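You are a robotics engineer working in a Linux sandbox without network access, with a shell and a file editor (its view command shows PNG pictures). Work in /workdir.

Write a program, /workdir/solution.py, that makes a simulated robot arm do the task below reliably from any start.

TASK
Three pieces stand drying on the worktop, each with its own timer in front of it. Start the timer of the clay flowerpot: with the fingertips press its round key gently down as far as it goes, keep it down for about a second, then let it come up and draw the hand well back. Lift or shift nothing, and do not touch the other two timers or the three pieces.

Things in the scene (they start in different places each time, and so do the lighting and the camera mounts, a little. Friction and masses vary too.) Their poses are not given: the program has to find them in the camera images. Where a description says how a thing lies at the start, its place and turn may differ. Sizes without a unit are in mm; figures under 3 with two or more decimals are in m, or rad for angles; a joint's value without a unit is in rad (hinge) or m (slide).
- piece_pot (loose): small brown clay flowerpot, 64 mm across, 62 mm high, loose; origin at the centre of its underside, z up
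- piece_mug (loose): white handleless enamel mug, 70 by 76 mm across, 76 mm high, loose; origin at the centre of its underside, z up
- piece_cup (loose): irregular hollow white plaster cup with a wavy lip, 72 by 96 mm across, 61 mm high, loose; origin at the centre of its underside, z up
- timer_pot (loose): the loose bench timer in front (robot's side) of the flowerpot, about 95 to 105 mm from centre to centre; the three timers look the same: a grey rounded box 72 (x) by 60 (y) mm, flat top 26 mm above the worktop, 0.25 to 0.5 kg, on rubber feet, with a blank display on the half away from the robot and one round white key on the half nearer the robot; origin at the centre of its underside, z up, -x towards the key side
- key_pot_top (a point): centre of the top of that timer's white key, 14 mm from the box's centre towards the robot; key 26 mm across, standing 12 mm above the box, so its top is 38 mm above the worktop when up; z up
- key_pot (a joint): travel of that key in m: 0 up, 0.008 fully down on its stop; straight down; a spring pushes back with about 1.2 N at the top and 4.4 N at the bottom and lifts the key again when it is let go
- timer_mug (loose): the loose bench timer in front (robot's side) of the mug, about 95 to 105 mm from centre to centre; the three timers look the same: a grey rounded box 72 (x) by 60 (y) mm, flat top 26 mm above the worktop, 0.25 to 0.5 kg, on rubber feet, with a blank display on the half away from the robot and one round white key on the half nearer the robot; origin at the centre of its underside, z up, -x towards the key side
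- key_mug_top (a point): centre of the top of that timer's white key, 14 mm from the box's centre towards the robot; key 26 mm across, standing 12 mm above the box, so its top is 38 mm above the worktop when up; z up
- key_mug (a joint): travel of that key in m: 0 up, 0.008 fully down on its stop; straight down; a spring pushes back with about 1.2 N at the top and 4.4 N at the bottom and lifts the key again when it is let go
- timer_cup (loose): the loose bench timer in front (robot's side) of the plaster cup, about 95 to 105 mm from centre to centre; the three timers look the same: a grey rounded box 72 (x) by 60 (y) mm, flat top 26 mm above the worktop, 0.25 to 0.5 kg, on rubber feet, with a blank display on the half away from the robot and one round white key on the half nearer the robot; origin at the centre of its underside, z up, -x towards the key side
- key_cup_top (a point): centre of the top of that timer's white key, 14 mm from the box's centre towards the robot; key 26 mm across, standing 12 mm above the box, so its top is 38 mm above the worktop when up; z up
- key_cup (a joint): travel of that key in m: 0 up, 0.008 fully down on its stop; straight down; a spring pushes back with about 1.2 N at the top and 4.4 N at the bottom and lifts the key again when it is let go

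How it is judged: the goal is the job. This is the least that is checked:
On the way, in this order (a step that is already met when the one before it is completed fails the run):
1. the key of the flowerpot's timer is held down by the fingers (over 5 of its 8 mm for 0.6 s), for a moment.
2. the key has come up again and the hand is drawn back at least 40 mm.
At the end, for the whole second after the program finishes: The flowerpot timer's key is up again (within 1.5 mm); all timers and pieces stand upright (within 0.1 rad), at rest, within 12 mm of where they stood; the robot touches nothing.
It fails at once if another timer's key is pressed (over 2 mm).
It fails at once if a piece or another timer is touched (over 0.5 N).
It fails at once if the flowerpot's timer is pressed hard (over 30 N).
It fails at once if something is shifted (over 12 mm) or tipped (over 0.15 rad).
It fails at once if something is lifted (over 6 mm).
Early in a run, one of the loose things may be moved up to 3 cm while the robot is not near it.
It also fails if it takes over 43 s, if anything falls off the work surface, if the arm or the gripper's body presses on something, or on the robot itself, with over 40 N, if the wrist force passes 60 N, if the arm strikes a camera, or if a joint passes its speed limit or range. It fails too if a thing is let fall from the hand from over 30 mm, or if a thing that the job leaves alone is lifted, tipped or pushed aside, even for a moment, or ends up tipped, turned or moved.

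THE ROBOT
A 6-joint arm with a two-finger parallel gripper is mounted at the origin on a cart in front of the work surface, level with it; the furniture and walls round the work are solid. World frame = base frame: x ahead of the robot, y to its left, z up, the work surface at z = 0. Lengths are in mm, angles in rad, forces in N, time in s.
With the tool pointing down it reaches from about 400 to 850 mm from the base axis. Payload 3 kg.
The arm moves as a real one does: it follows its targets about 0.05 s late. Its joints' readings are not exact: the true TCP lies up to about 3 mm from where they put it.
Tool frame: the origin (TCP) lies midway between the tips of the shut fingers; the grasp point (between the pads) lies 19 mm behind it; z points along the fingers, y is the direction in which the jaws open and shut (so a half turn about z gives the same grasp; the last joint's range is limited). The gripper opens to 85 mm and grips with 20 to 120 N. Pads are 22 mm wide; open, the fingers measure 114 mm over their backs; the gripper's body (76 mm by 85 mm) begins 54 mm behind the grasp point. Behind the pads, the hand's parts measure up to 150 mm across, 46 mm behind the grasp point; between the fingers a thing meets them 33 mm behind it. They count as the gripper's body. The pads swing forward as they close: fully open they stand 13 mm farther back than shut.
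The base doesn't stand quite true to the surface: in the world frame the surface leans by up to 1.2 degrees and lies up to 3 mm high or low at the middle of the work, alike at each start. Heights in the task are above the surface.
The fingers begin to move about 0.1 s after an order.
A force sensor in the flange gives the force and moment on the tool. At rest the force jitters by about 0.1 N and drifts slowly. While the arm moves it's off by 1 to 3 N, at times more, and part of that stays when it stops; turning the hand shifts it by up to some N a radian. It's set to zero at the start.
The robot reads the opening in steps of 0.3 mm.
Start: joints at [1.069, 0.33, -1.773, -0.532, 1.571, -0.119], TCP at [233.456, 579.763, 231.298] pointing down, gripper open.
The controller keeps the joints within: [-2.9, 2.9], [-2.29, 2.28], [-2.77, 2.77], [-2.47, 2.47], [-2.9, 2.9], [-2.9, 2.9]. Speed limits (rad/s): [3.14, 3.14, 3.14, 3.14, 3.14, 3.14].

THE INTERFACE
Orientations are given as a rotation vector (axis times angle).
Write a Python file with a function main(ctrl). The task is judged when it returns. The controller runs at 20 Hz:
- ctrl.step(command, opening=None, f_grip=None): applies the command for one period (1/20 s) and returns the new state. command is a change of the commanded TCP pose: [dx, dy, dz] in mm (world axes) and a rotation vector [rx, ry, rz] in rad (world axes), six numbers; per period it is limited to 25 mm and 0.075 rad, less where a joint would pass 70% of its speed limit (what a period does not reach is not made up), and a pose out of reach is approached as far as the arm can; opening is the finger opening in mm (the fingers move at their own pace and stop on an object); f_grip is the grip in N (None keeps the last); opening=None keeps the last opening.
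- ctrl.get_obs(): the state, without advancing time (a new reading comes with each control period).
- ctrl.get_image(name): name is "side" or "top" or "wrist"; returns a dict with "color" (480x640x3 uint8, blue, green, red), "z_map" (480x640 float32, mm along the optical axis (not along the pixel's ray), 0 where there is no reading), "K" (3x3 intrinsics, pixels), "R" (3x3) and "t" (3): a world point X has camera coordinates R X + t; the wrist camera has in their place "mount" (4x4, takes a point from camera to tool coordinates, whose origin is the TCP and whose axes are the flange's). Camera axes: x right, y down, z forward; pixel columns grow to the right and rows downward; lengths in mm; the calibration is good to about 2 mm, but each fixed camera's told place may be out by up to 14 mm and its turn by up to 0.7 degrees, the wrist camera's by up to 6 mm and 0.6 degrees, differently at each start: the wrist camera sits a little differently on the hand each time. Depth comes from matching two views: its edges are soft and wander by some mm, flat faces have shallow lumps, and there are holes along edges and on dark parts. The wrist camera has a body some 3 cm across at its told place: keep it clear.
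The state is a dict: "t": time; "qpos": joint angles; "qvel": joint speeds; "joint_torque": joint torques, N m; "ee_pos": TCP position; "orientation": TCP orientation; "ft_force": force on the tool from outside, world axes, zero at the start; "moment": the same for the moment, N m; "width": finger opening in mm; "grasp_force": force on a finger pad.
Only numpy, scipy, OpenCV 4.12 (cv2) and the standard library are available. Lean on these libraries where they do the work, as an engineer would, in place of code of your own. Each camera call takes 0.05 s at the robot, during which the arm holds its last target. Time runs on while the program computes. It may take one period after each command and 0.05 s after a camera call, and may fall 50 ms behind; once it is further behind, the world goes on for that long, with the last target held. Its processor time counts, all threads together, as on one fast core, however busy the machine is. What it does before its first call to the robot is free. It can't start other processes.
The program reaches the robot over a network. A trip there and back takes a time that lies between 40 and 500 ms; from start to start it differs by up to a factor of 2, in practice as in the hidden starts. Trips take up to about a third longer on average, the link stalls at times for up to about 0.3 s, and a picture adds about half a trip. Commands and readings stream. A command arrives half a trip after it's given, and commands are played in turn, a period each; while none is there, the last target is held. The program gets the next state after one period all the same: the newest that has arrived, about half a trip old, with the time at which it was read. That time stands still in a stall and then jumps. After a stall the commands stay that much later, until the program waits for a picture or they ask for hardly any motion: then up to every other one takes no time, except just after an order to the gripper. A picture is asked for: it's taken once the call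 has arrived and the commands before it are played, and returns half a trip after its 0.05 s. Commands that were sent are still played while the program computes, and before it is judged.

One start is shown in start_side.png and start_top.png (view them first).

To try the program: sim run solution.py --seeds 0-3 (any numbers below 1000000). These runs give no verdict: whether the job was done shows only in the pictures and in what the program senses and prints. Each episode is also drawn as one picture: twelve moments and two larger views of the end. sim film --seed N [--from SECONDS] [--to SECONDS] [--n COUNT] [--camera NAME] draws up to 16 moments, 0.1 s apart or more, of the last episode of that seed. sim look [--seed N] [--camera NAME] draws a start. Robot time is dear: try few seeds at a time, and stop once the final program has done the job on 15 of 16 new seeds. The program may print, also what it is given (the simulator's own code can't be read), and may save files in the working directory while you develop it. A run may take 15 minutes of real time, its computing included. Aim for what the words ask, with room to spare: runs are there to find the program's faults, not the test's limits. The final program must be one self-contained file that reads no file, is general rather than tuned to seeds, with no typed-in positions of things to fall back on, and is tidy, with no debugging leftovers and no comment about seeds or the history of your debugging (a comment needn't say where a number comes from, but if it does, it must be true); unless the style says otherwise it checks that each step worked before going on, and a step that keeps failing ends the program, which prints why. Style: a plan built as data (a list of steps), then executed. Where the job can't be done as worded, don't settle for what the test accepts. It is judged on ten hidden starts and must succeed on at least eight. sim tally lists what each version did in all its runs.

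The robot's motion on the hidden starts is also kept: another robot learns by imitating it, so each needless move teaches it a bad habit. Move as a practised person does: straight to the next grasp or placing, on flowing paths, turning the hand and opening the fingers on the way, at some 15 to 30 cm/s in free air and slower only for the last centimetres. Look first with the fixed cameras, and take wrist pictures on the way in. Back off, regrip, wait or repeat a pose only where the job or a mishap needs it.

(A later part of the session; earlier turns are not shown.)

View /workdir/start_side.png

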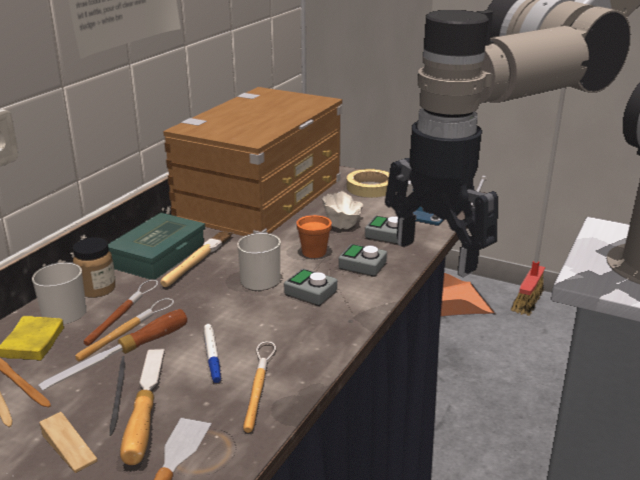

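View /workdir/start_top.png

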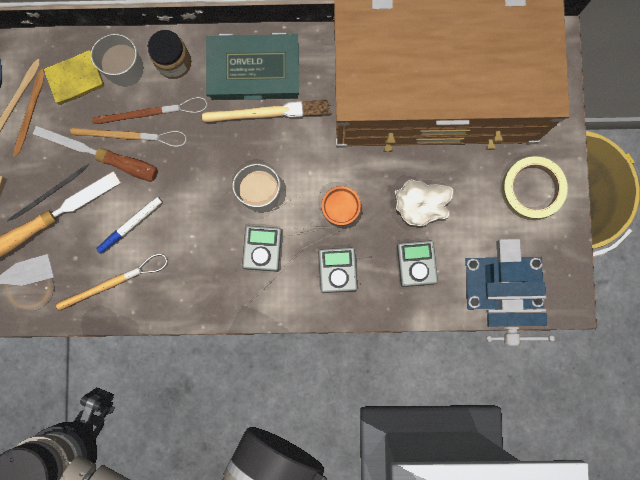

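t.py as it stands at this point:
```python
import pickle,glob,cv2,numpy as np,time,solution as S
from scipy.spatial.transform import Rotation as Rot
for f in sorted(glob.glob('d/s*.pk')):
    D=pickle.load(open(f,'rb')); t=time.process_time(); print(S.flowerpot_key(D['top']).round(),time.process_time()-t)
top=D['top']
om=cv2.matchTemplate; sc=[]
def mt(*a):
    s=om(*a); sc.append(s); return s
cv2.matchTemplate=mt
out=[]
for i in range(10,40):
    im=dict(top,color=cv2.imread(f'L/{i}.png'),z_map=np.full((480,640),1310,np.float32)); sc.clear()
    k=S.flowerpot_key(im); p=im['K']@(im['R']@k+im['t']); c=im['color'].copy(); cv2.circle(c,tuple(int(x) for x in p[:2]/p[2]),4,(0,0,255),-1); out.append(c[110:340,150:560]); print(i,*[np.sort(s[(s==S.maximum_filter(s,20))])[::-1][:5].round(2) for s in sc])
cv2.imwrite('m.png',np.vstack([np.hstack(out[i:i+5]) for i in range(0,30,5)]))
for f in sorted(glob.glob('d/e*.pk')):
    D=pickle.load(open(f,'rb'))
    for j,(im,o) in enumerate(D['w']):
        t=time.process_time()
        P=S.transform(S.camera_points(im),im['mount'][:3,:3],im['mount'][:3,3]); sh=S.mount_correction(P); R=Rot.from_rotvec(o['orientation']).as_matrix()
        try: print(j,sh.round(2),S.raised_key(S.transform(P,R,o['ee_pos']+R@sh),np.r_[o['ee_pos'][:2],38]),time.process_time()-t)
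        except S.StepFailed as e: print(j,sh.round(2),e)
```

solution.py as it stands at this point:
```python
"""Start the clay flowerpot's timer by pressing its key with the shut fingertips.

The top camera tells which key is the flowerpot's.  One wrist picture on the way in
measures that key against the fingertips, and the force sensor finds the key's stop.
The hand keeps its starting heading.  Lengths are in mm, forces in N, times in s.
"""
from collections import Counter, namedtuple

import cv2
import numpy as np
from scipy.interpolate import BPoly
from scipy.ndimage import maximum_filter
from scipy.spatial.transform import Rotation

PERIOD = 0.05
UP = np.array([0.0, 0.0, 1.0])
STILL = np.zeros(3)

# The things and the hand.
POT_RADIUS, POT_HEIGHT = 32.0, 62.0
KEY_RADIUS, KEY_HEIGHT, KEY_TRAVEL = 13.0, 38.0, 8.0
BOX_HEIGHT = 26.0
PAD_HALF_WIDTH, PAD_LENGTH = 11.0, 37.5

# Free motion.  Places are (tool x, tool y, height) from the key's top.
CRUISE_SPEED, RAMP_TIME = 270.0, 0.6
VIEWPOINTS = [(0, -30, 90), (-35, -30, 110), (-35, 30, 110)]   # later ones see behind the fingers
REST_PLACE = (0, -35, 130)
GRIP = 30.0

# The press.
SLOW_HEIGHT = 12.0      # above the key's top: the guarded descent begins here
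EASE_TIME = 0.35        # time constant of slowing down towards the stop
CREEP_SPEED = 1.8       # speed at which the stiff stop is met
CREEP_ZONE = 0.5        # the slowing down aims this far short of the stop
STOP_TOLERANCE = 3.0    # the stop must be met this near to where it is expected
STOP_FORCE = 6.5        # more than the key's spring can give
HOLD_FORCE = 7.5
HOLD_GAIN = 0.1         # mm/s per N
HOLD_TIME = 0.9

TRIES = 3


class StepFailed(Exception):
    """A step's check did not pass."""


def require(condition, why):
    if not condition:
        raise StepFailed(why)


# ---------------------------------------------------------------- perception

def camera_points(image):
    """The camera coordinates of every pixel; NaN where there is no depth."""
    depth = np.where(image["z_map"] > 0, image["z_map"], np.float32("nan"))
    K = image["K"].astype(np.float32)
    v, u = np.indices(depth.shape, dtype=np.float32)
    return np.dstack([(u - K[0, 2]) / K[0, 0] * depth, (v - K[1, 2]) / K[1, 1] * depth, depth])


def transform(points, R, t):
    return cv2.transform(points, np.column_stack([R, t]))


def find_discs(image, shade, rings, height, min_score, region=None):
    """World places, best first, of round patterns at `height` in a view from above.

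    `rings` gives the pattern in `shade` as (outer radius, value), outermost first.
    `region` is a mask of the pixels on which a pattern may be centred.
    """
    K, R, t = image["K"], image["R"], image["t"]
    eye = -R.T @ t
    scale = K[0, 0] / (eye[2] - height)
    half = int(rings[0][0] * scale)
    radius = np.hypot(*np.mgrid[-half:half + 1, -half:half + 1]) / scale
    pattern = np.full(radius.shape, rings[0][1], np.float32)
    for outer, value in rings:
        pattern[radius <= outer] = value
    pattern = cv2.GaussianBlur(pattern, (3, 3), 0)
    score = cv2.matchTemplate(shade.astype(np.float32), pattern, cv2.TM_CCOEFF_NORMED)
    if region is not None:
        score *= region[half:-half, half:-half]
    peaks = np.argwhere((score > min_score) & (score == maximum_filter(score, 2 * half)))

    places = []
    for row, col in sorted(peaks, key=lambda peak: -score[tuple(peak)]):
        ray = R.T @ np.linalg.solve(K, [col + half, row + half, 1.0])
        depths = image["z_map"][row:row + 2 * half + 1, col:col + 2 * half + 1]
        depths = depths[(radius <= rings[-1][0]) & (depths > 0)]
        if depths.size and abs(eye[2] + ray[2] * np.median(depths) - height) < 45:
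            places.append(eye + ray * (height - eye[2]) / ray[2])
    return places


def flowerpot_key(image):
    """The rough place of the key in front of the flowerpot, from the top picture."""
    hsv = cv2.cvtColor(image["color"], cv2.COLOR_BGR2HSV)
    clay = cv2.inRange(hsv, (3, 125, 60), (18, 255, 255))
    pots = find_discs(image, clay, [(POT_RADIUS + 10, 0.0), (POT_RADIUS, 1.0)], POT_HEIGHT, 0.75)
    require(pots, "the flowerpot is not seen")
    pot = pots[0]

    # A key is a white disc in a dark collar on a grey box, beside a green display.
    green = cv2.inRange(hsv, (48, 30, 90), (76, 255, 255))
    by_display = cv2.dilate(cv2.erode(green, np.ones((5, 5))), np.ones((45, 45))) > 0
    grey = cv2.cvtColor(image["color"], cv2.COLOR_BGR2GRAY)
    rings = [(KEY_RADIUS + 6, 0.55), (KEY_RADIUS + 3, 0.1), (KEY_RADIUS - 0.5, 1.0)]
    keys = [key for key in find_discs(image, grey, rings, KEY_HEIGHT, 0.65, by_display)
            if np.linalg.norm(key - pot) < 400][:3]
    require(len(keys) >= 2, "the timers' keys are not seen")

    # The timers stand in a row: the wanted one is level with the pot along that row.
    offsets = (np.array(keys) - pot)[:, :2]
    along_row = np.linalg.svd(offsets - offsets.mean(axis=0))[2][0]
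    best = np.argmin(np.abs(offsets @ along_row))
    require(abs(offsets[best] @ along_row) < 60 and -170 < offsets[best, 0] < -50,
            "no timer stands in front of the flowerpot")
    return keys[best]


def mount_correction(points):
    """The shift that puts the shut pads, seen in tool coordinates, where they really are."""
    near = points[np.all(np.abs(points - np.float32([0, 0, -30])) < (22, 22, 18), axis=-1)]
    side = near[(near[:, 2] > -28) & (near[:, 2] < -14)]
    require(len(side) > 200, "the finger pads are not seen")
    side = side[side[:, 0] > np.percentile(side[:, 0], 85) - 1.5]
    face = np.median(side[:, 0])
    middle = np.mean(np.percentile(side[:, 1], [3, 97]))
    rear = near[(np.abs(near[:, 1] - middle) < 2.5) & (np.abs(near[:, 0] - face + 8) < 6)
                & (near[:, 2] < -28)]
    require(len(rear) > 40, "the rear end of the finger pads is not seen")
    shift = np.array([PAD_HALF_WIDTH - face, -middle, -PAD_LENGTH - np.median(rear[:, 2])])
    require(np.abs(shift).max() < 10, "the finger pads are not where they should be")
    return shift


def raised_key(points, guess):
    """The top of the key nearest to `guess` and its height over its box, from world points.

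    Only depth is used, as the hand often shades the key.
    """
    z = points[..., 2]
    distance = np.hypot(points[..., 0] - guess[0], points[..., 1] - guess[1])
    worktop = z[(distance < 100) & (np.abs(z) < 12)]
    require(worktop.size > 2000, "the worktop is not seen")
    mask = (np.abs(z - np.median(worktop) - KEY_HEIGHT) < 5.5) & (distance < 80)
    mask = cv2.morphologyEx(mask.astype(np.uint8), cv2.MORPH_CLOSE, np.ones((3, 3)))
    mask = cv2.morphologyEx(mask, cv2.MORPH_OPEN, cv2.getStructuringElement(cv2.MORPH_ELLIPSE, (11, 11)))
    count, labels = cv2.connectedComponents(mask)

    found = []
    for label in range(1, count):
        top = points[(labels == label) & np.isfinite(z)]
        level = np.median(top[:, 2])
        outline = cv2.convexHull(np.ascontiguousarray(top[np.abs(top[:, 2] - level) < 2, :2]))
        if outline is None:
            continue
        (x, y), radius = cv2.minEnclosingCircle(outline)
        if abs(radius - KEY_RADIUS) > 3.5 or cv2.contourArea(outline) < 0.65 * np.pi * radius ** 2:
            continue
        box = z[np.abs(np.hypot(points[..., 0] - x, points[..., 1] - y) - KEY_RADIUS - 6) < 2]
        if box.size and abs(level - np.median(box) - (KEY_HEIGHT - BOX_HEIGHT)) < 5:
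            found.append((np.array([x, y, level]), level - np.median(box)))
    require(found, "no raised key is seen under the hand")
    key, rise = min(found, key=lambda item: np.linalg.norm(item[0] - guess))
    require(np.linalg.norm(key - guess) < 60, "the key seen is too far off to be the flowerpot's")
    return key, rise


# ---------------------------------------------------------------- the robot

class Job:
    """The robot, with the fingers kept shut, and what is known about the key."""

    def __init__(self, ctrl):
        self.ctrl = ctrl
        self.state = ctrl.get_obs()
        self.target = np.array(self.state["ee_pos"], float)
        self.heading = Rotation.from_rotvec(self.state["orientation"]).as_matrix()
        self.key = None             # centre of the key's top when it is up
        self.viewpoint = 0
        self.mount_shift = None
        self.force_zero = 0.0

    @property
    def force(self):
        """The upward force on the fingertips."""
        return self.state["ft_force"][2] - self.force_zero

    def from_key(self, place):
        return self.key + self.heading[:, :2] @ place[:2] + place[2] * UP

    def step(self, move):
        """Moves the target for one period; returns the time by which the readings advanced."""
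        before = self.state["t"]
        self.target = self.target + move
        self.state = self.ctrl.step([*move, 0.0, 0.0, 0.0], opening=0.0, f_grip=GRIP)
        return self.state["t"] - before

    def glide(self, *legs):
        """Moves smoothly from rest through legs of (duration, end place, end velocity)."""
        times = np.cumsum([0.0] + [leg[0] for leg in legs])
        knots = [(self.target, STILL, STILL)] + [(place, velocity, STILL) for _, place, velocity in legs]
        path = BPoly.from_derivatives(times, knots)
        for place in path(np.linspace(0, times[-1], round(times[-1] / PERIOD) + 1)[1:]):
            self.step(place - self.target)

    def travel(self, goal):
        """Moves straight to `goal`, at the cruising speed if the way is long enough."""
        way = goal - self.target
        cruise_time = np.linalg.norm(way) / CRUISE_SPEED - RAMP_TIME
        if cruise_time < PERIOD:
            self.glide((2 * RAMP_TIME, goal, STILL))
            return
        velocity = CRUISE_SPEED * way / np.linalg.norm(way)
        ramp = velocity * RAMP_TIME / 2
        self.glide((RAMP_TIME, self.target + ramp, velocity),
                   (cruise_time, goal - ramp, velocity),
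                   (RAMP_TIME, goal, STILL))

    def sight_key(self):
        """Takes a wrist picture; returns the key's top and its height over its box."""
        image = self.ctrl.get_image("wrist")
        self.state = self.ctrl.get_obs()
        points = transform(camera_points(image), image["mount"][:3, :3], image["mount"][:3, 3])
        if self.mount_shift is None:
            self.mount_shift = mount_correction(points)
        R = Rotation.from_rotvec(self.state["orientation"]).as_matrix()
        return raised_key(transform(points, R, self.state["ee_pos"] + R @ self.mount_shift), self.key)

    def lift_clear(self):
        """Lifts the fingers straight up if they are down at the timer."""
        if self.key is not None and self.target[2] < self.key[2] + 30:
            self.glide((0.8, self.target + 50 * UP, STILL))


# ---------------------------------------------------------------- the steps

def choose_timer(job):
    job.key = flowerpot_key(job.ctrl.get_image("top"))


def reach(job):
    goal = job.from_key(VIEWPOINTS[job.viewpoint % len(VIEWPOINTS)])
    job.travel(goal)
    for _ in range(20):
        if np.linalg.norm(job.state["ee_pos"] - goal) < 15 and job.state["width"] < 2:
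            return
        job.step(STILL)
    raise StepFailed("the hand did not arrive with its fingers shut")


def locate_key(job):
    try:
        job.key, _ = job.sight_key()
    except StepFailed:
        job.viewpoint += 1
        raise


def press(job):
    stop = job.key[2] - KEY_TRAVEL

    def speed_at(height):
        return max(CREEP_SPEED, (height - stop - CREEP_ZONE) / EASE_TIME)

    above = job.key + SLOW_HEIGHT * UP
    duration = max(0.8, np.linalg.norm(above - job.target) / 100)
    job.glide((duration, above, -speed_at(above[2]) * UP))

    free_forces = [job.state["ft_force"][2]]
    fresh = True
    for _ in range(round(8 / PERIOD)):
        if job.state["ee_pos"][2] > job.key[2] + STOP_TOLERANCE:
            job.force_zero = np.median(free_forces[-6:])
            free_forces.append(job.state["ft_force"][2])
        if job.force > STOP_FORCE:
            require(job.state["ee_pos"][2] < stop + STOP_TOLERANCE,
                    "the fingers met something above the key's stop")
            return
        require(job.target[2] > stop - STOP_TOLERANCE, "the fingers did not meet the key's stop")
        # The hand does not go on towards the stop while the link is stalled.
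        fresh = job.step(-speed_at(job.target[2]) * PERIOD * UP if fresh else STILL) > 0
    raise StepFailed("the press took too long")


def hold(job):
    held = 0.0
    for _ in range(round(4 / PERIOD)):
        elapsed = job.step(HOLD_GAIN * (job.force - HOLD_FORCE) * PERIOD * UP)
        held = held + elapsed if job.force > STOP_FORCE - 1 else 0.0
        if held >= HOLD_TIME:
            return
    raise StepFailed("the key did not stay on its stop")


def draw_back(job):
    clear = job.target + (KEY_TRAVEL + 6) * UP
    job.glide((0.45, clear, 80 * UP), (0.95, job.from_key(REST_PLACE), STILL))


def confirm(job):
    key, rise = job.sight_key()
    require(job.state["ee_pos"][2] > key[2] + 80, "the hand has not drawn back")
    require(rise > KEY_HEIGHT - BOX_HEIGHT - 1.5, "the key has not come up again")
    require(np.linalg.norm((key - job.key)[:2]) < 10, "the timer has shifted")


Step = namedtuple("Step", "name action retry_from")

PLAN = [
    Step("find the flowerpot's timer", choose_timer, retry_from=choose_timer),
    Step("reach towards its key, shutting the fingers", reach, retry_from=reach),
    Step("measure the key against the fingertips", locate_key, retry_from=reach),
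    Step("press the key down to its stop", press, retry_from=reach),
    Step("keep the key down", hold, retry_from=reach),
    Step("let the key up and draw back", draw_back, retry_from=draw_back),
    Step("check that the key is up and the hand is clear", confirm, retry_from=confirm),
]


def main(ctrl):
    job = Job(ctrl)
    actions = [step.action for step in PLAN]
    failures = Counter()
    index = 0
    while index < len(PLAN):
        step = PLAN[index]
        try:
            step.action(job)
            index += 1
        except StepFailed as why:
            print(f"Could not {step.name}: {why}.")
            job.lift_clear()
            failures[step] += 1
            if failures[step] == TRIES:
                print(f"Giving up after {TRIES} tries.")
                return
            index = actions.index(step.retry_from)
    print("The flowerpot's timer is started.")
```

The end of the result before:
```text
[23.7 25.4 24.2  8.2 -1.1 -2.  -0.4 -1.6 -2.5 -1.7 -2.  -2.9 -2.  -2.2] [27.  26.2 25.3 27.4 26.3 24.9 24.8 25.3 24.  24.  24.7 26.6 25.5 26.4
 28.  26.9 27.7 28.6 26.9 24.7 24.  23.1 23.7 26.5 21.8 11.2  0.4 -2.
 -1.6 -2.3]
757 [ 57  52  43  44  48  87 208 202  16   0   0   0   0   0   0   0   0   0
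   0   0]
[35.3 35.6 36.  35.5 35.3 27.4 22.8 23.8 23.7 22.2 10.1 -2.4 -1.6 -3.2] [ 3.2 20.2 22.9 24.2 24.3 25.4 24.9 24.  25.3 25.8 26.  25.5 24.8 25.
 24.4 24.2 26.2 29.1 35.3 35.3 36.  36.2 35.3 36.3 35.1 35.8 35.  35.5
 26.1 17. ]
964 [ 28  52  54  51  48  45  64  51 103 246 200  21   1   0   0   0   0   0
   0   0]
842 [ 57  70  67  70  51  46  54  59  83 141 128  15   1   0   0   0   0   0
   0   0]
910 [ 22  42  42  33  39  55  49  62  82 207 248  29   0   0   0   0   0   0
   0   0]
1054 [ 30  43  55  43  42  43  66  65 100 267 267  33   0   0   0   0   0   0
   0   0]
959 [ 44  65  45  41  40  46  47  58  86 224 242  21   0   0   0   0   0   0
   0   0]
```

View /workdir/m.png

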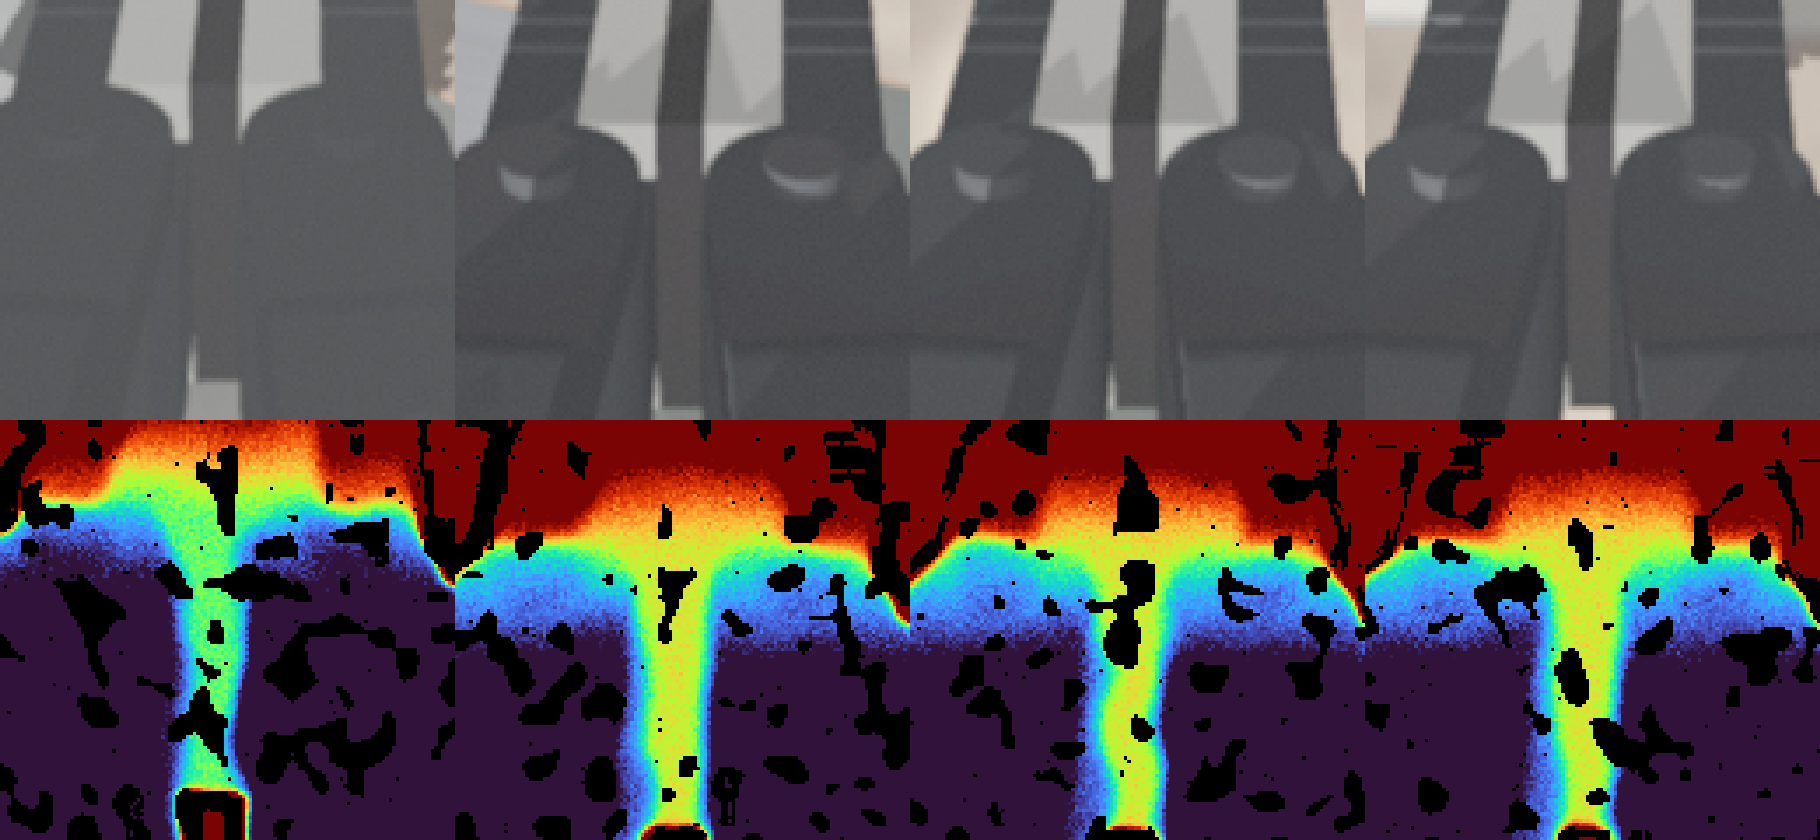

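```bash
cd /workdir; python3 - <<'E'
s=open('solution.py').read()
s=s.replace("np.float32([0, 0, -30])) < (22, 22, 18)","np.float32([0, 0, -32])) < (22, 22, 18)")
s=s.replace('''    shift = np.array([PAD_HALF_WIDTH - face, -middle, -PAD_LENGTH - np.median(rear[:, 2])])''','''    rear = rear[rear[:, 2] > np.percentile(rear[:, 2], 90) - 1.5]
    shift = np.array([PAD_HALF_WIDTH - face, -middle, -PAD_LENGTH - np.median(rear[:, 2])])''')
open('solution.py','w').write(s)
open('sdbg.py','w').write(s.replace("        if abs(radius - KEY","        print('  cand',len(top),level,x,y,radius,cv2.contourArea(outline)/np.pi/radius**2)\n        if abs(radius - KEY"))
E
sed 's/solution as S/sdbg as S/; s/range(10,40)/range(0)/; /m.png/d' t.py > t3.py; python3 t3.py
```

```text
[451. 245.  38.] 0.027016529999999817
[402. 346.  38.] 0.024149870000000018
[467. 102.  38.] 0.01930162000000002
[439. 119.  38.] 0.02291686000000004
  cand 2423 37.10645 451.9929504394531 255.8936309814453 13.090679168701172 0.8654415518453112
0 [-0.94 -0.35  3.48] no raised key is seen under the hand
  cand 2196 36.44435 458.240966796875 95.80640411376953 12.900553703308105 0.9009513016349262
0 [ 3.44 -0.92  0.56] no raised key is seen under the hand
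  cand 2861 35.31975 457.30438232421875 96.48076629638672 12.811064720153809 0.9122499139363371
1 [ 3.57 -0.81  0.51] no raised key is seen under the hand
  cand 2794 36.130516 458.7943420410156 98.04832458496094 12.818840980529785 0.5918279949670772
2 [ 3.39 -0.89  0.39] no raised key is seen under the hand
  cand 709 37.384674 465.4970397949219 96.95545959472656 6.615483283996582 0.2594121539583064
  cand 248 38.890938 461.0 106.50979614257812 2.4109914302825928 0.3918390018293625
  cand 243 39.11366 465.4812316894531 86.80003356933594 3.038332223892212 0.2581163427407913
3 [ 3.56 -0.92  0.43] no raised key is seen under the hand
  cand 2016 38.04718 458.9652404785156 96.81165313720703 13.080013275146484 0.856683508818476
4 [ 3.47 -0.76  0.45] no raised key is seen under the hand
```

```bash
cd /workdir; sed -i 's/^        if box.size and/        print("  box",box.size,np.median(box),np.isnan(box).sum(),np.nanpercentile(box,[5,50,95]))\n&/' sdbg.py; python3 t3.py | head -12; grep -n "box" solution.py
```

```text
[451. 245.  38.] 0.026320769999999993
[402. 346.  38.] 0.022475030000000062
[467. 102.  38.] 0.01940425999999995
[439. 119.  38.] 0.02426090999999997
  cand 2423 37.10645 451.9929504394531 255.8936309814453 13.090679168701172 0.8654415518453112
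  box 6992 186.73956 0 [ 24.73620672 186.73956299 210.15224075]
0 [-0.94 -0.35  3.48] no raised key is seen under the hand
  cand 2196 36.44435 458.240966796875 95.80640411376953 12.900553703308105 0.9009513016349262
  box 4505 185.18065 0 [ 24.0276825  185.1806488  207.29823303]
0 [ 3.44 -0.92  0.56] no raised key is seen under the hand
  cand 2861 35.31975 457.30438232421875 96.48076629638672 12.811064720153809 0.9122499139363371
  box 6193 149.2726 0 [ 22.92801247 149.27259827 169.63002014]
106:    # A key is a white disc in a dark collar on a grey box, beside a green display.
142:    """The top of the key nearest to `guess` and its height over its box, from world points.
165:        box = z[np.abs(np.hypot(points[..., 0] - x, points[..., 1] - y) - KEY_RADIUS - 6) < 2]
166:        if box.size and abs(level - np.median(box) - (KEY_HEIGHT - BOX_HEIGHT)) < 5:
167:            found.append((np.array([x, y, level]), level - np.median(box)))
226:        """Takes a wrist picture; returns the key's top and its height over its box."""
```

```bash
cd /workdir; python3 - <<'E'
s=open('solution.py').read()
s=s.replace('''        box = z[np.abs(np.hypot(points[..., 0] - x, points[..., 1] - y) - KEY_RADIUS - 6) < 2]
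''','''        ring = np.abs(np.hypot(below_hand[:, 0] - x, below_hand[:, 1] - y) - KEY_RADIUS - 6) < 2
        box = below_hand[ring, 2]
''')
s=s.replace('''    found = []
''','''    below_hand = points[(distance < 110) & (z < POT_HEIGHT)]
    found = []
''')
open('solution.py','w').write(s)
E
python3 t.py | tail -6
cat > wrap.txt <<'E'

_main=main
def main(ctrl):
    import pickle,time
    L=[];I=[];jobs=[];S=[]
    class P:
        def get_obs(s): return ctrl.get_obs()
        def get_image(s,n):
            im=ctrl.get_image(n); I.append((n,im,ctrl.get_obs(),len(L))); return im
        def step(s,c,**k):
            o=ctrl.step(c,**k); L.append((np.array(c[:3]),o)); return o
    sk=Job.sight_key
    def sight(job):
        g=job.key; k,r=sk(job); S.append((k,r)); print('t %.2f key'%job.state['t'],k.round(2),'off',(k-g).round(1),'rise %.1f'%r,'mount',job.mount_shift.round(1)); return k,r
    Job.sight_key=sight
    _main(P())
    pickle.dump((L,I,S),open('d/r_%d.pk'%int(I[0][1]['color'].sum()),'wb'))
    if not S: return
    t=np.array([o['t'] for c,o in L]); p=np.array([o['ee_pos'] for c,o in L]); F=np.array([o['ft_force'] for c,o in L]); k=S[0][0]
    pre=(p[:,2]<k[2]+15)&(p[:,2]>k[2]+2)&(t<t[np.argmin(p[:,2])]); f=F[:,2]-np.median(F[pre,2]); on=np.where(f>5.5)[0]
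    if len(on):
        i=on[0]; zs=p[i-1,2]; dn=t[p[:,2]<zs+3]
        print('stop-expected %.2f'%(zs-k[2]+8),'peakFz %.1f'%f.max(),'endhold %.1f'%f[on[-3]],'lat %.1f'%np.linalg.norm(F[:,:2],axis=1).max(),'on stop %.2f s'%(t[on[-1]]-t[i]+.05),'>5mm %.2f s'%(dn[-1]-dn[0]),'xy err',(p[i]-k)[:2].round(1),'maxgap %.2f'%np.diff(t[5:]).max(),'id',int(I[0][1]['color'].sum()))
E
cat solution.py wrap.txt > logged.py; sim run logged.py --seeds 2-5
```

```text
0 [-0.94 -0.35  3.48] (array([451.99295044, 255.89363098,  37.10644913]), np.float32(11.596714)) 0.03066557999999997
0 [ 3.44 -0.92  0.56] (array([458.2409668 ,  95.80640411,  36.4443512 ]), np.float32(11.509705)) 0.027672790000000003
1 [ 3.57 -0.81  0.51] (array([457.30438232,  96.4807663 ,  35.31975174]), np.float32(11.627523)) 0.02570409000000007
2 [ 3.39 -0.89  0.39] no raised key is seen under the hand
3 [ 3.56 -0.92  0.43] no raised key is seen under the hand
4 [ 3.47 -0.76  0.45] (array([458.96524048,  96.81165314,  38.04718018]), np.float32(11.620117)) 0.0238987100000001
seed 2: ran (9.36 s)
  peaks (forces smoothed over 0.04 s; joint_speed as a share of its limit): {'wrist_N': 14.75, 'joint_speed': 0.31}
  printed:
    t 2.85 key [457.96  97.27  36.38] off [-8.6 -5.  -1.6] rise 11.5 mount [ 3.5 -0.8  0.4]
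    t 8.01 key [457.76  98.34  37.36] off [-0.2  1.1  1. ] rise 11.6 mount [ 3.5 -0.8  0.4]
    The flowerpot's timer is started.
    stop-expected 1.00 peakFz 12.3 endhold 12.0 lat 9.1 on stop 1.40 s >5mm 2.35 s xy err [0.2 0.3] maxgap 0.25 id 114711342
seed 3: ran (8.27 s)
  peaks (forces smoothed over 0.04 s; joint_speed as a share of its limit): {'wrist_N': 9.59, 'joint_speed': 0.25}
  printed:
    t 2.30 key [451.79 255.31  36.83] off [ 0.7 10.4 -1.2] rise 11.6 mount [-1.  -0.1  3.5]
    t 6.95 key [450.76 256.67  37.41] off [-1.   1.4  0.6] rise 11.6 mount [-1.  -0.1  3.5]
    The flowerpot's timer is started.
    stop-expected 1.62 peakFz 8.8 endhold 8.1 lat 7.6 on stop 1.30 s >5mm 1.99 s xy err [0.2 0.2] maxgap 0.20 id 113014034
seed 4: ran (9.48 s)
  peaks (forces smoothed over 0.04 s; joint_speed as a share of its limit): {'wrist_N': 16.8, 'joint_speed': 0.31}
  printed:
    t 2.74 key [453.03 110.35  36.61] off [13.6 -8.8 -1.4] rise 11.4 mount [-2.  -0.  -3.2]
    t 8.14 key [453.06 111.36  37.65] off [0. 1. 1.] rise 11.4 mount [-2.  -0.  -3.2]
    The flowerpot's timer is started.
    stop-expected 0.95 peakFz 14.0 endhold 13.8 lat 9.3 on stop 1.35 s >5mm 2.35 s xy err [0.2 0.2] maxgap 0.23 id 114609747
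seed 5: ran (8.94 s)
  peaks (forces smoothed over 0.04 s; joint_speed as a share of its limit): {'wrist_N': 12.35, 'joint_speed': 0.16}
  printed:
    t 2.12 key [534.64 422.31  37.54] off [ 2.7  0.1 -0.5] rise 11.7 mount [-5.  -1.6 -1.5]
    t 7.61 key [533.95 422.78  37.64] off [-0.7  0.5  0.1] rise 11.7 mount [-5.  -1.6 -1.5]
    The flowerpot's timer is started.
    stop-expected 0.41 peakFz 11.2 endhold 10.7 lat 5.8 on stop 1.40 s >5mm 2.55 s xy err [0.4 0.2] maxgap 0.23 id 109402053
seed 2 drawn, picture: /workdir/pics/film_10_2.png
seed 3 drawn, picture: /workdir/pics/film_10_3.png
seed 4 drawn, picture: /workdir/pics/film_10_4.png
seed 5 drawn, picture: /workdir/pics/film_10_5.png
4 run
```

```bash
cd /workdir; cat > tr.py <<'E'
import pickle,sys,numpy as np
L,I,S=pickle.load(open(f'd/r_{sys.argv[1]}.pk','rb'))
cmd=np.array([233.21,579.60,230.73])
for i,(c,o) in enumerate(L):
    cmd=cmd+c
    for n,im,ob,j in I:
        if j==i: print('PIC',n,round(ob['t'],2),ob['ee_pos'].round(2),ob['qvel'].round(3))
    if i>=int(sys.argv[2]): print('%.2f'%o['t'],'v %.0f'%(np.linalg.norm(c)*20),cmd.round(2),o['ee_pos'].round(2),o['ft_force'].round(1))
print(I[-1][2]['ee_pos'])
E
python3 tr.py 114609747 42
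```

View /workdir/pics/film_10_4.png

```text
PIC top 0.12 [233.21 579.6  230.73] [ 0.     0.002  0.     0.001  0.002 -0.001]
2.27 v 149 [406.22 143.81 131.1 ] [400.5  164.17 140.03] [-0.5  0.7 -0.6]
2.33 v 116 [408.31 138.55 129.89] [404.03 155.33 138.  ] [0.5 0.3 0.6]
2.38 v 84 [409.83 134.74 129.02] [407.01 147.89 136.31] [ 1.3 -0.2 -0. ]
2.42 v 54 [410.81 132.27 128.46] [409.37 141.9  134.88] [ 1.1 -0.1  0.4]
2.48 v 30 [411.35 130.91 128.15] [410.97 137.32 133.42] [0.9 0.4 0.2]
2.52 v 12 [411.56 130.38 128.02] [411.9  134.1  132.08] [ 0.6  0.6 -0. ]
2.58 v 2 [411.59 130.3  128.01] [412.35 132.12 131.05] [1.1 0.6 0. ]
PIC wrist 2.74 [412.22 130.69 129.47] [ 0.     0.009 -0.002 -0.005 -0.001  0.001]
2.79 v 2 [411.66 130.27 127.91] [412.12 130.66 129.26] [0.2 1.3 0.6]
2.84 v 15 [412.07 130.07 127.32] [412.05 130.63 129.09] [0.7 1.3 0.6]
2.89 v 36 [413.06 129.59 125.88] [412.04 130.59 128.89] [0.4 1.3 1.1]
2.93 v 62 [414.76 128.77 123.39] [412.17 130.46 128.49] [0.2 1.3 0.7]
2.99 v 90 [417.18 127.61 119.8 ] [412.74 130.04 127.05] [0.7 0.6 0.5]
3.04 v 116 [420.29 126.11 115.13] [413.63 129.41 124.59] [-0.3  0.   0.4]
3.09 v 139 [423.96 124.34 109.52] [414.94 128.27 120.81] [-0.4  0.1  0.6]
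3.14 v 156 [428.03 122.38 103.16] [416.49 126.74 115.68] [0.1 1.7 1.9]
3.19 v 167 [432.31 120.32  96.3 ] [418.53 124.93 109.51] [1.3 0.2 0.4]
3.24 v 171 [436.59 118.26  89.2 ] [422.16 123.03 103.35] [ 0.2  1.  -0.8]
3.29 v 168 [440.66 116.3   82.14] [426.34 121.02  96.77] [0.8 0.8 1. ]
3.34 v 158 [444.33 114.53  75.37] [430.6  118.96  89.83] [ 1.5 -0.5  0.5]
3.39 v 143 [447.43 113.04  69.13] [434.73 116.96  82.8 ] [2.5 0.5 0.1]
3.43 v 123 [449.86 111.87  63.59] [437.92 115.4   77.07] [ 2.6 -0.1  0.2]
3.49 v 102 [451.55 111.05  58.83] [441.82 113.49  69.51] [ 0.6  0.9 -0.7]
3.54 v 83 [452.55 110.58  54.85] [444.48 112.19  63.7 ] [ 1.1  0.6 -0. ]
3.59 v 67 [452.96 110.38  51.53] [446.44 111.22  58.63] [ 1.5  0.7 -0.4]
3.64 v 58 [453.03 110.35  48.61] [447.69 110.6   54.36] [ 1.6  1.9 -0.9]
3.69 v 56 [453.03 110.35  45.83] [448.33 110.29  50.8 ] [-0.1 -0.   0.1]
3.74 v 48 [453.03 110.35  43.44] [448.89 110.23  47.94] [0.4 0.6 0.6]
3.78 v 41 [453.03 110.35  41.39] [449.57 110.28  45.95] [1.1 1.3 0.6]
3.84 v 35 [453.03 110.35  39.64] [450.46 110.35  43.45] [0.2 0.9 1.1]
3.88 v 30 [453.03 110.35  38.14] [450.98 110.39  41.88] [ 0.4  0.6 -0.6]
3.94 v 26 [453.03 110.35  36.85] [451.55 110.44  39.95] [0.3 0.2 0.3]
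3.97 v 22 [453.03 110.35  35.74] [451.75 110.45  39.22] [0.4 0.1 0.2]
3.97 v 19 [453.03 110.35  34.8 ] [451.75 110.45  39.22] [0.4 0.1 0.2]
3.97 v 0 [453.03 110.35  34.8 ] [451.75 110.45  39.22] [0.4 0.1 0.2]
3.97 v 0 [453.03 110.35  34.8 ] [451.75 110.45  39.22] [0.4 0.1 0.2]
4.19 v 0 [453.03 110.35  34.8 ] [452.73 110.54  37.03] [-0.8 -0.5  1.6]
4.24 v 16 [453.03 110.35  33.98] [452.85 110.54  37.08] [-0.4 -0.4  1.7]
4.29 v 14 [453.03 110.35  33.29] [452.98 110.56  36.61] [-0.8 -0.4  1.2]
4.34 v 12 [453.03 110.35  32.69] [453.11 110.57  35.78] [-0.6 -0.2  1.6]
4.39 v 10 [453.03 110.35  32.18] [453.1  110.57  35.32] [-1.1  0.2  2.3]
4.44 v 9 [453.03 110.35  31.74] [453.12 110.57  34.8 ] [-1.3  0.2  2.6]
4.49 v 8 [453.03 110.35  31.37] [453.14 110.57  34.11] [-1.7  0.4  2.3]
4.54 v 6 [453.03 110.35  31.05] [453.14 110.57  33.44] [-2.   0.7  2.5]
4.59 v 6 [453.03 110.35  30.77] [453.13 110.57  32.88] [-2.3  1.   3.2]
4.64 v 5 [453.03 110.35  30.53] [453.14 110.57  32.4 ] [-2.7  0.4  3.4]
4.69 v 4 [453.03 110.35  30.33] [453.16 110.57  32.02] [-2.5  0.5  3.4]
4.74 v 3 [453.03 110.35  30.16] [453.16 110.57  31.67] [-2.6  0.8  4.2]
4.79 v 3 [453.03 110.35  30.01] [453.19 110.58  31.39] [-2.6 -0.1  4.6]
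4.84 v 3 [453.03 110.35  29.88] [453.19 110.58  31.15] [-3.2  0.5  4.5]
4.89 v 2 [453.03 110.35  29.77] [453.2  110.58  30.93] [-3.   0.6  4.3]
4.94 v 2 [453.03 110.35  29.68] [453.21 110.58  30.75] [-2.5  0.7  4.6]
4.99 v 2 [453.03 110.35  29.59] [453.23 110.58  30.61] [-3.1  0.7  4.4]
5.04 v 2 [453.03 110.35  29.5 ] [453.23 110.58  30.47] [-3.2  0.8  4.1]
5.09 v 2 [453.03 110.35  29.41] [453.22 110.58  30.36] [-3.6  1.2  4.1]
5.14 v 2 [453.03 110.35  29.32] [453.23 110.58  30.26] [-3.4  1.1  4.1]
5.18 v 2 [453.03 110.35  29.23] [453.23 110.58  30.18] [-3.4  0.9  4.2]
5.24 v 2 [453.03 110.35  29.14] [453.23 110.58  30.08] [-3.3  0.9  4.1]
5.29 v 2 [453.03 110.35  29.05] [453.23 110.58  29.99] [-3.4  0.7  5. ]
5.34 v 2 [453.03 110.35  28.96] [453.26 110.58  29.92] [-3.4  0.5  4.7]
5.39 v 2 [453.03 110.35  28.87] [453.26 110.58  29.83] [-3.8  0.9  4.8]
5.44 v 2 [453.03 110.35  28.78] [453.26 110.58  29.74] [-3.6  1.1  4.8]
5.49 v 2 [453.03 110.35  28.69] [453.26 110.58  29.65] [-3.1  1.   5. ]
5.54 v 2 [453.03 110.35  28.6 ] [453.26 110.58  29.56] [-3.4  0.7  4.7]
5.59 v 2 [453.03 110.35  28.51] [453.27 110.59  29.49] [-4.   0.9  6.4]
5.64 v 2 [453.03 110.35  28.42] [453.3  110.59  29.45] [-5.1  1.   7.9]
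5.69 v 0 [453.03 110.35  28.42] [453.32 110.59  29.4 ] [-6.   0.5  9.1]
5.74 v 0 [453.03 110.35  28.42] [453.35 110.59  29.36] [-6.8  0.3 10.8]
5.79 v 0 [453.03 110.35  28.44] [453.37 110.59  29.32] [-8.1  0.4 12.2]
5.84 v 0 [453.03 110.35  28.46] [453.4  110.59  29.28] [-8.6  0.3 13.6]
5.89 v 1 [453.03 110.35  28.49] [453.41 110.59  29.27] [-9.1  0.1 13.4]
5.94 v 1 [453.03 110.35  28.52] [453.41 110.59  29.27] [-9.1  0.4 14.1]
5.99 v 1 [453.03 110.35  28.55] [453.41 110.6   29.28] [-9.2  0.  13.9]
6.03 v 1 [453.03 110.35  28.58] [453.42 110.6   29.28] [-8.8  0.1 14. ]
6.09 v 1 [453.03 110.35  28.61] [453.41 110.59  29.27] [-8.9  0.2 13.9]
6.14 v 1 [453.03 110.35  28.64] [453.41 110.6   29.27] [-9.   0.  13.6]
6.19 v 1 [453.03 110.35  28.67] [453.41 110.6   29.27] [-9.3  0.  13.8]
6.24 v 1 [453.03 110.35  28.7 ] [453.41 110.59  29.27] [-9.   0.1 13.7]
6.29 v 1 [453.03 110.35  28.73] [453.41 110.59  29.27] [-9.1  0.1 13.9]
6.34 v 1 [453.03 110.35  28.76] [453.41 110.6   29.28] [-9.   0.  13.9]
6.39 v 1 [453.03 110.35  28.79] [453.41 110.59  29.28] [-9.1  0.1 14. ]
6.44 v 1 [453.03 110.35  28.82] [453.41 110.6   29.28] [-9.1  0.1 14.1]
6.49 v 1 [453.03 110.35  28.85] [453.41 110.59  29.28] [-8.8  0.1 14.1]
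6.54 v 1 [453.03 110.35  28.88] [453.41 110.59  29.27] [-9.  -0.1 13.9]
6.59 v 1 [453.03 110.35  28.91] [453.41 110.6   29.28] [-9.2  0.2 14. ]
6.64 v 0 [453.03 110.35  28.91] [453.41 110.59  29.27] [-9.1  0.2 13.9]
6.68 v 1 [453.03 110.35  28.95] [453.41 110.6   29.27] [-9.3  0.  14. ]
6.74 v 5 [453.03 110.35  29.18] [453.41 110.6   29.28] [-9.1  0.1 14. ]
6.79 v 12 [453.03 110.35  29.78] [453.41 110.6   29.28] [-9.3 -0.1 14. ]
6.84 v 23 [453.03 110.35  30.95] [453.41 110.6   29.28] [-8.9  0.1 13.7]
6.89 v 38 [453.03 110.35  32.86] [453.41 110.59  29.27] [-9.2 -0.1 14.1]
6.94 v 54 [453.03 110.35  35.57] [453.71 110.61  29.86] [-2.7  0.5  5.2]
6.99 v 69 [453.03 110.35  39.  ] [453.81 110.62  31.17] [-1.5  0.   3.1]
7.04 v 78 [453.03 110.35  42.91] [453.8  110.62  33.37] [-1.7  0.2  2.4]
7.09 v 82 [452.98 110.36  47.01] [453.9  110.62  36.69] [-0.6 -0.4  0.4]
7.13 v 93 [452.7  110.48  51.67] [454.15 110.65  40.09] [ 1.3 -0.  -1. ]
7.19 v 113 [452.03 110.75  57.26] [454.52 110.67  45.19] [ 1.1 -0.1 -0.8]
7.24 v 136 [450.87 111.21  63.96] [454.72 110.69  49.9 ] [ 0.4  0.3 -0.5]
7.29 v 161 [449.2  111.89  71.81] [454.89 110.7   55.46] [ 2.4  0.4 -0.6]
7.34 v 184 [447.03 112.76  80.71] [455.02 110.71  62.25] [ 1.1  1.2 -0.9]
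7.39 v 203 [444.44 113.8   90.47] [454.98 110.71  70.39] [ 2.   0.1 -0.4]
7.44 v 216 [441.52 114.98 100.81] [453.61 110.6   79.18] [ 0.1  0.4 -1.1]
7.48 v 222 [438.39 116.24 111.38] [451.91 110.47  87.08] [-0.2  0.3  0.1]
7.54 v 220 [435.19 117.52 121.82] [448.95 111.02  99.  ] [ 1.5  0.1 -0.3]
7.59 v 210 [432.06 118.78 131.76] [446.02 112.02 109.67] [0.  0.  0.7]
7.64 v 192 [429.14 119.96 140.85] [442.38 113.16 119.98] [0.2 2.2 1. ]
7.68 v 168 [426.55 121.   148.78] [438.81 114.13 127.89] [1.4 0.1 0.7]
7.74 v 139 [424.38 121.87 155.31] [433.38 115.39 137.61] [0.9 0.1 0.6]
7.79 v 106 [422.71 122.55 160.3 ] [429.71 116.47 145.27] [1.7 0.1 0.1]
7.84 v 73 [421.55 123.01 163.72] [427.29 117.44 152.34] [0.9 0.7 0.2]
7.89 v 42 [420.88 123.28 165.69] [425.46 118.23 158.02] [ 1.6  0.8 -0.1]
7.94 v 17 [420.6  123.39 166.49] [424.11 118.79 162.11] [0.5 1.5 0.2]
7.99 v 3 [420.56 123.41 166.62] [423.16 119.28 164.67] [ 1.   1.5 -0.1]
[421.69953658 121.12021992 166.50591144]
```

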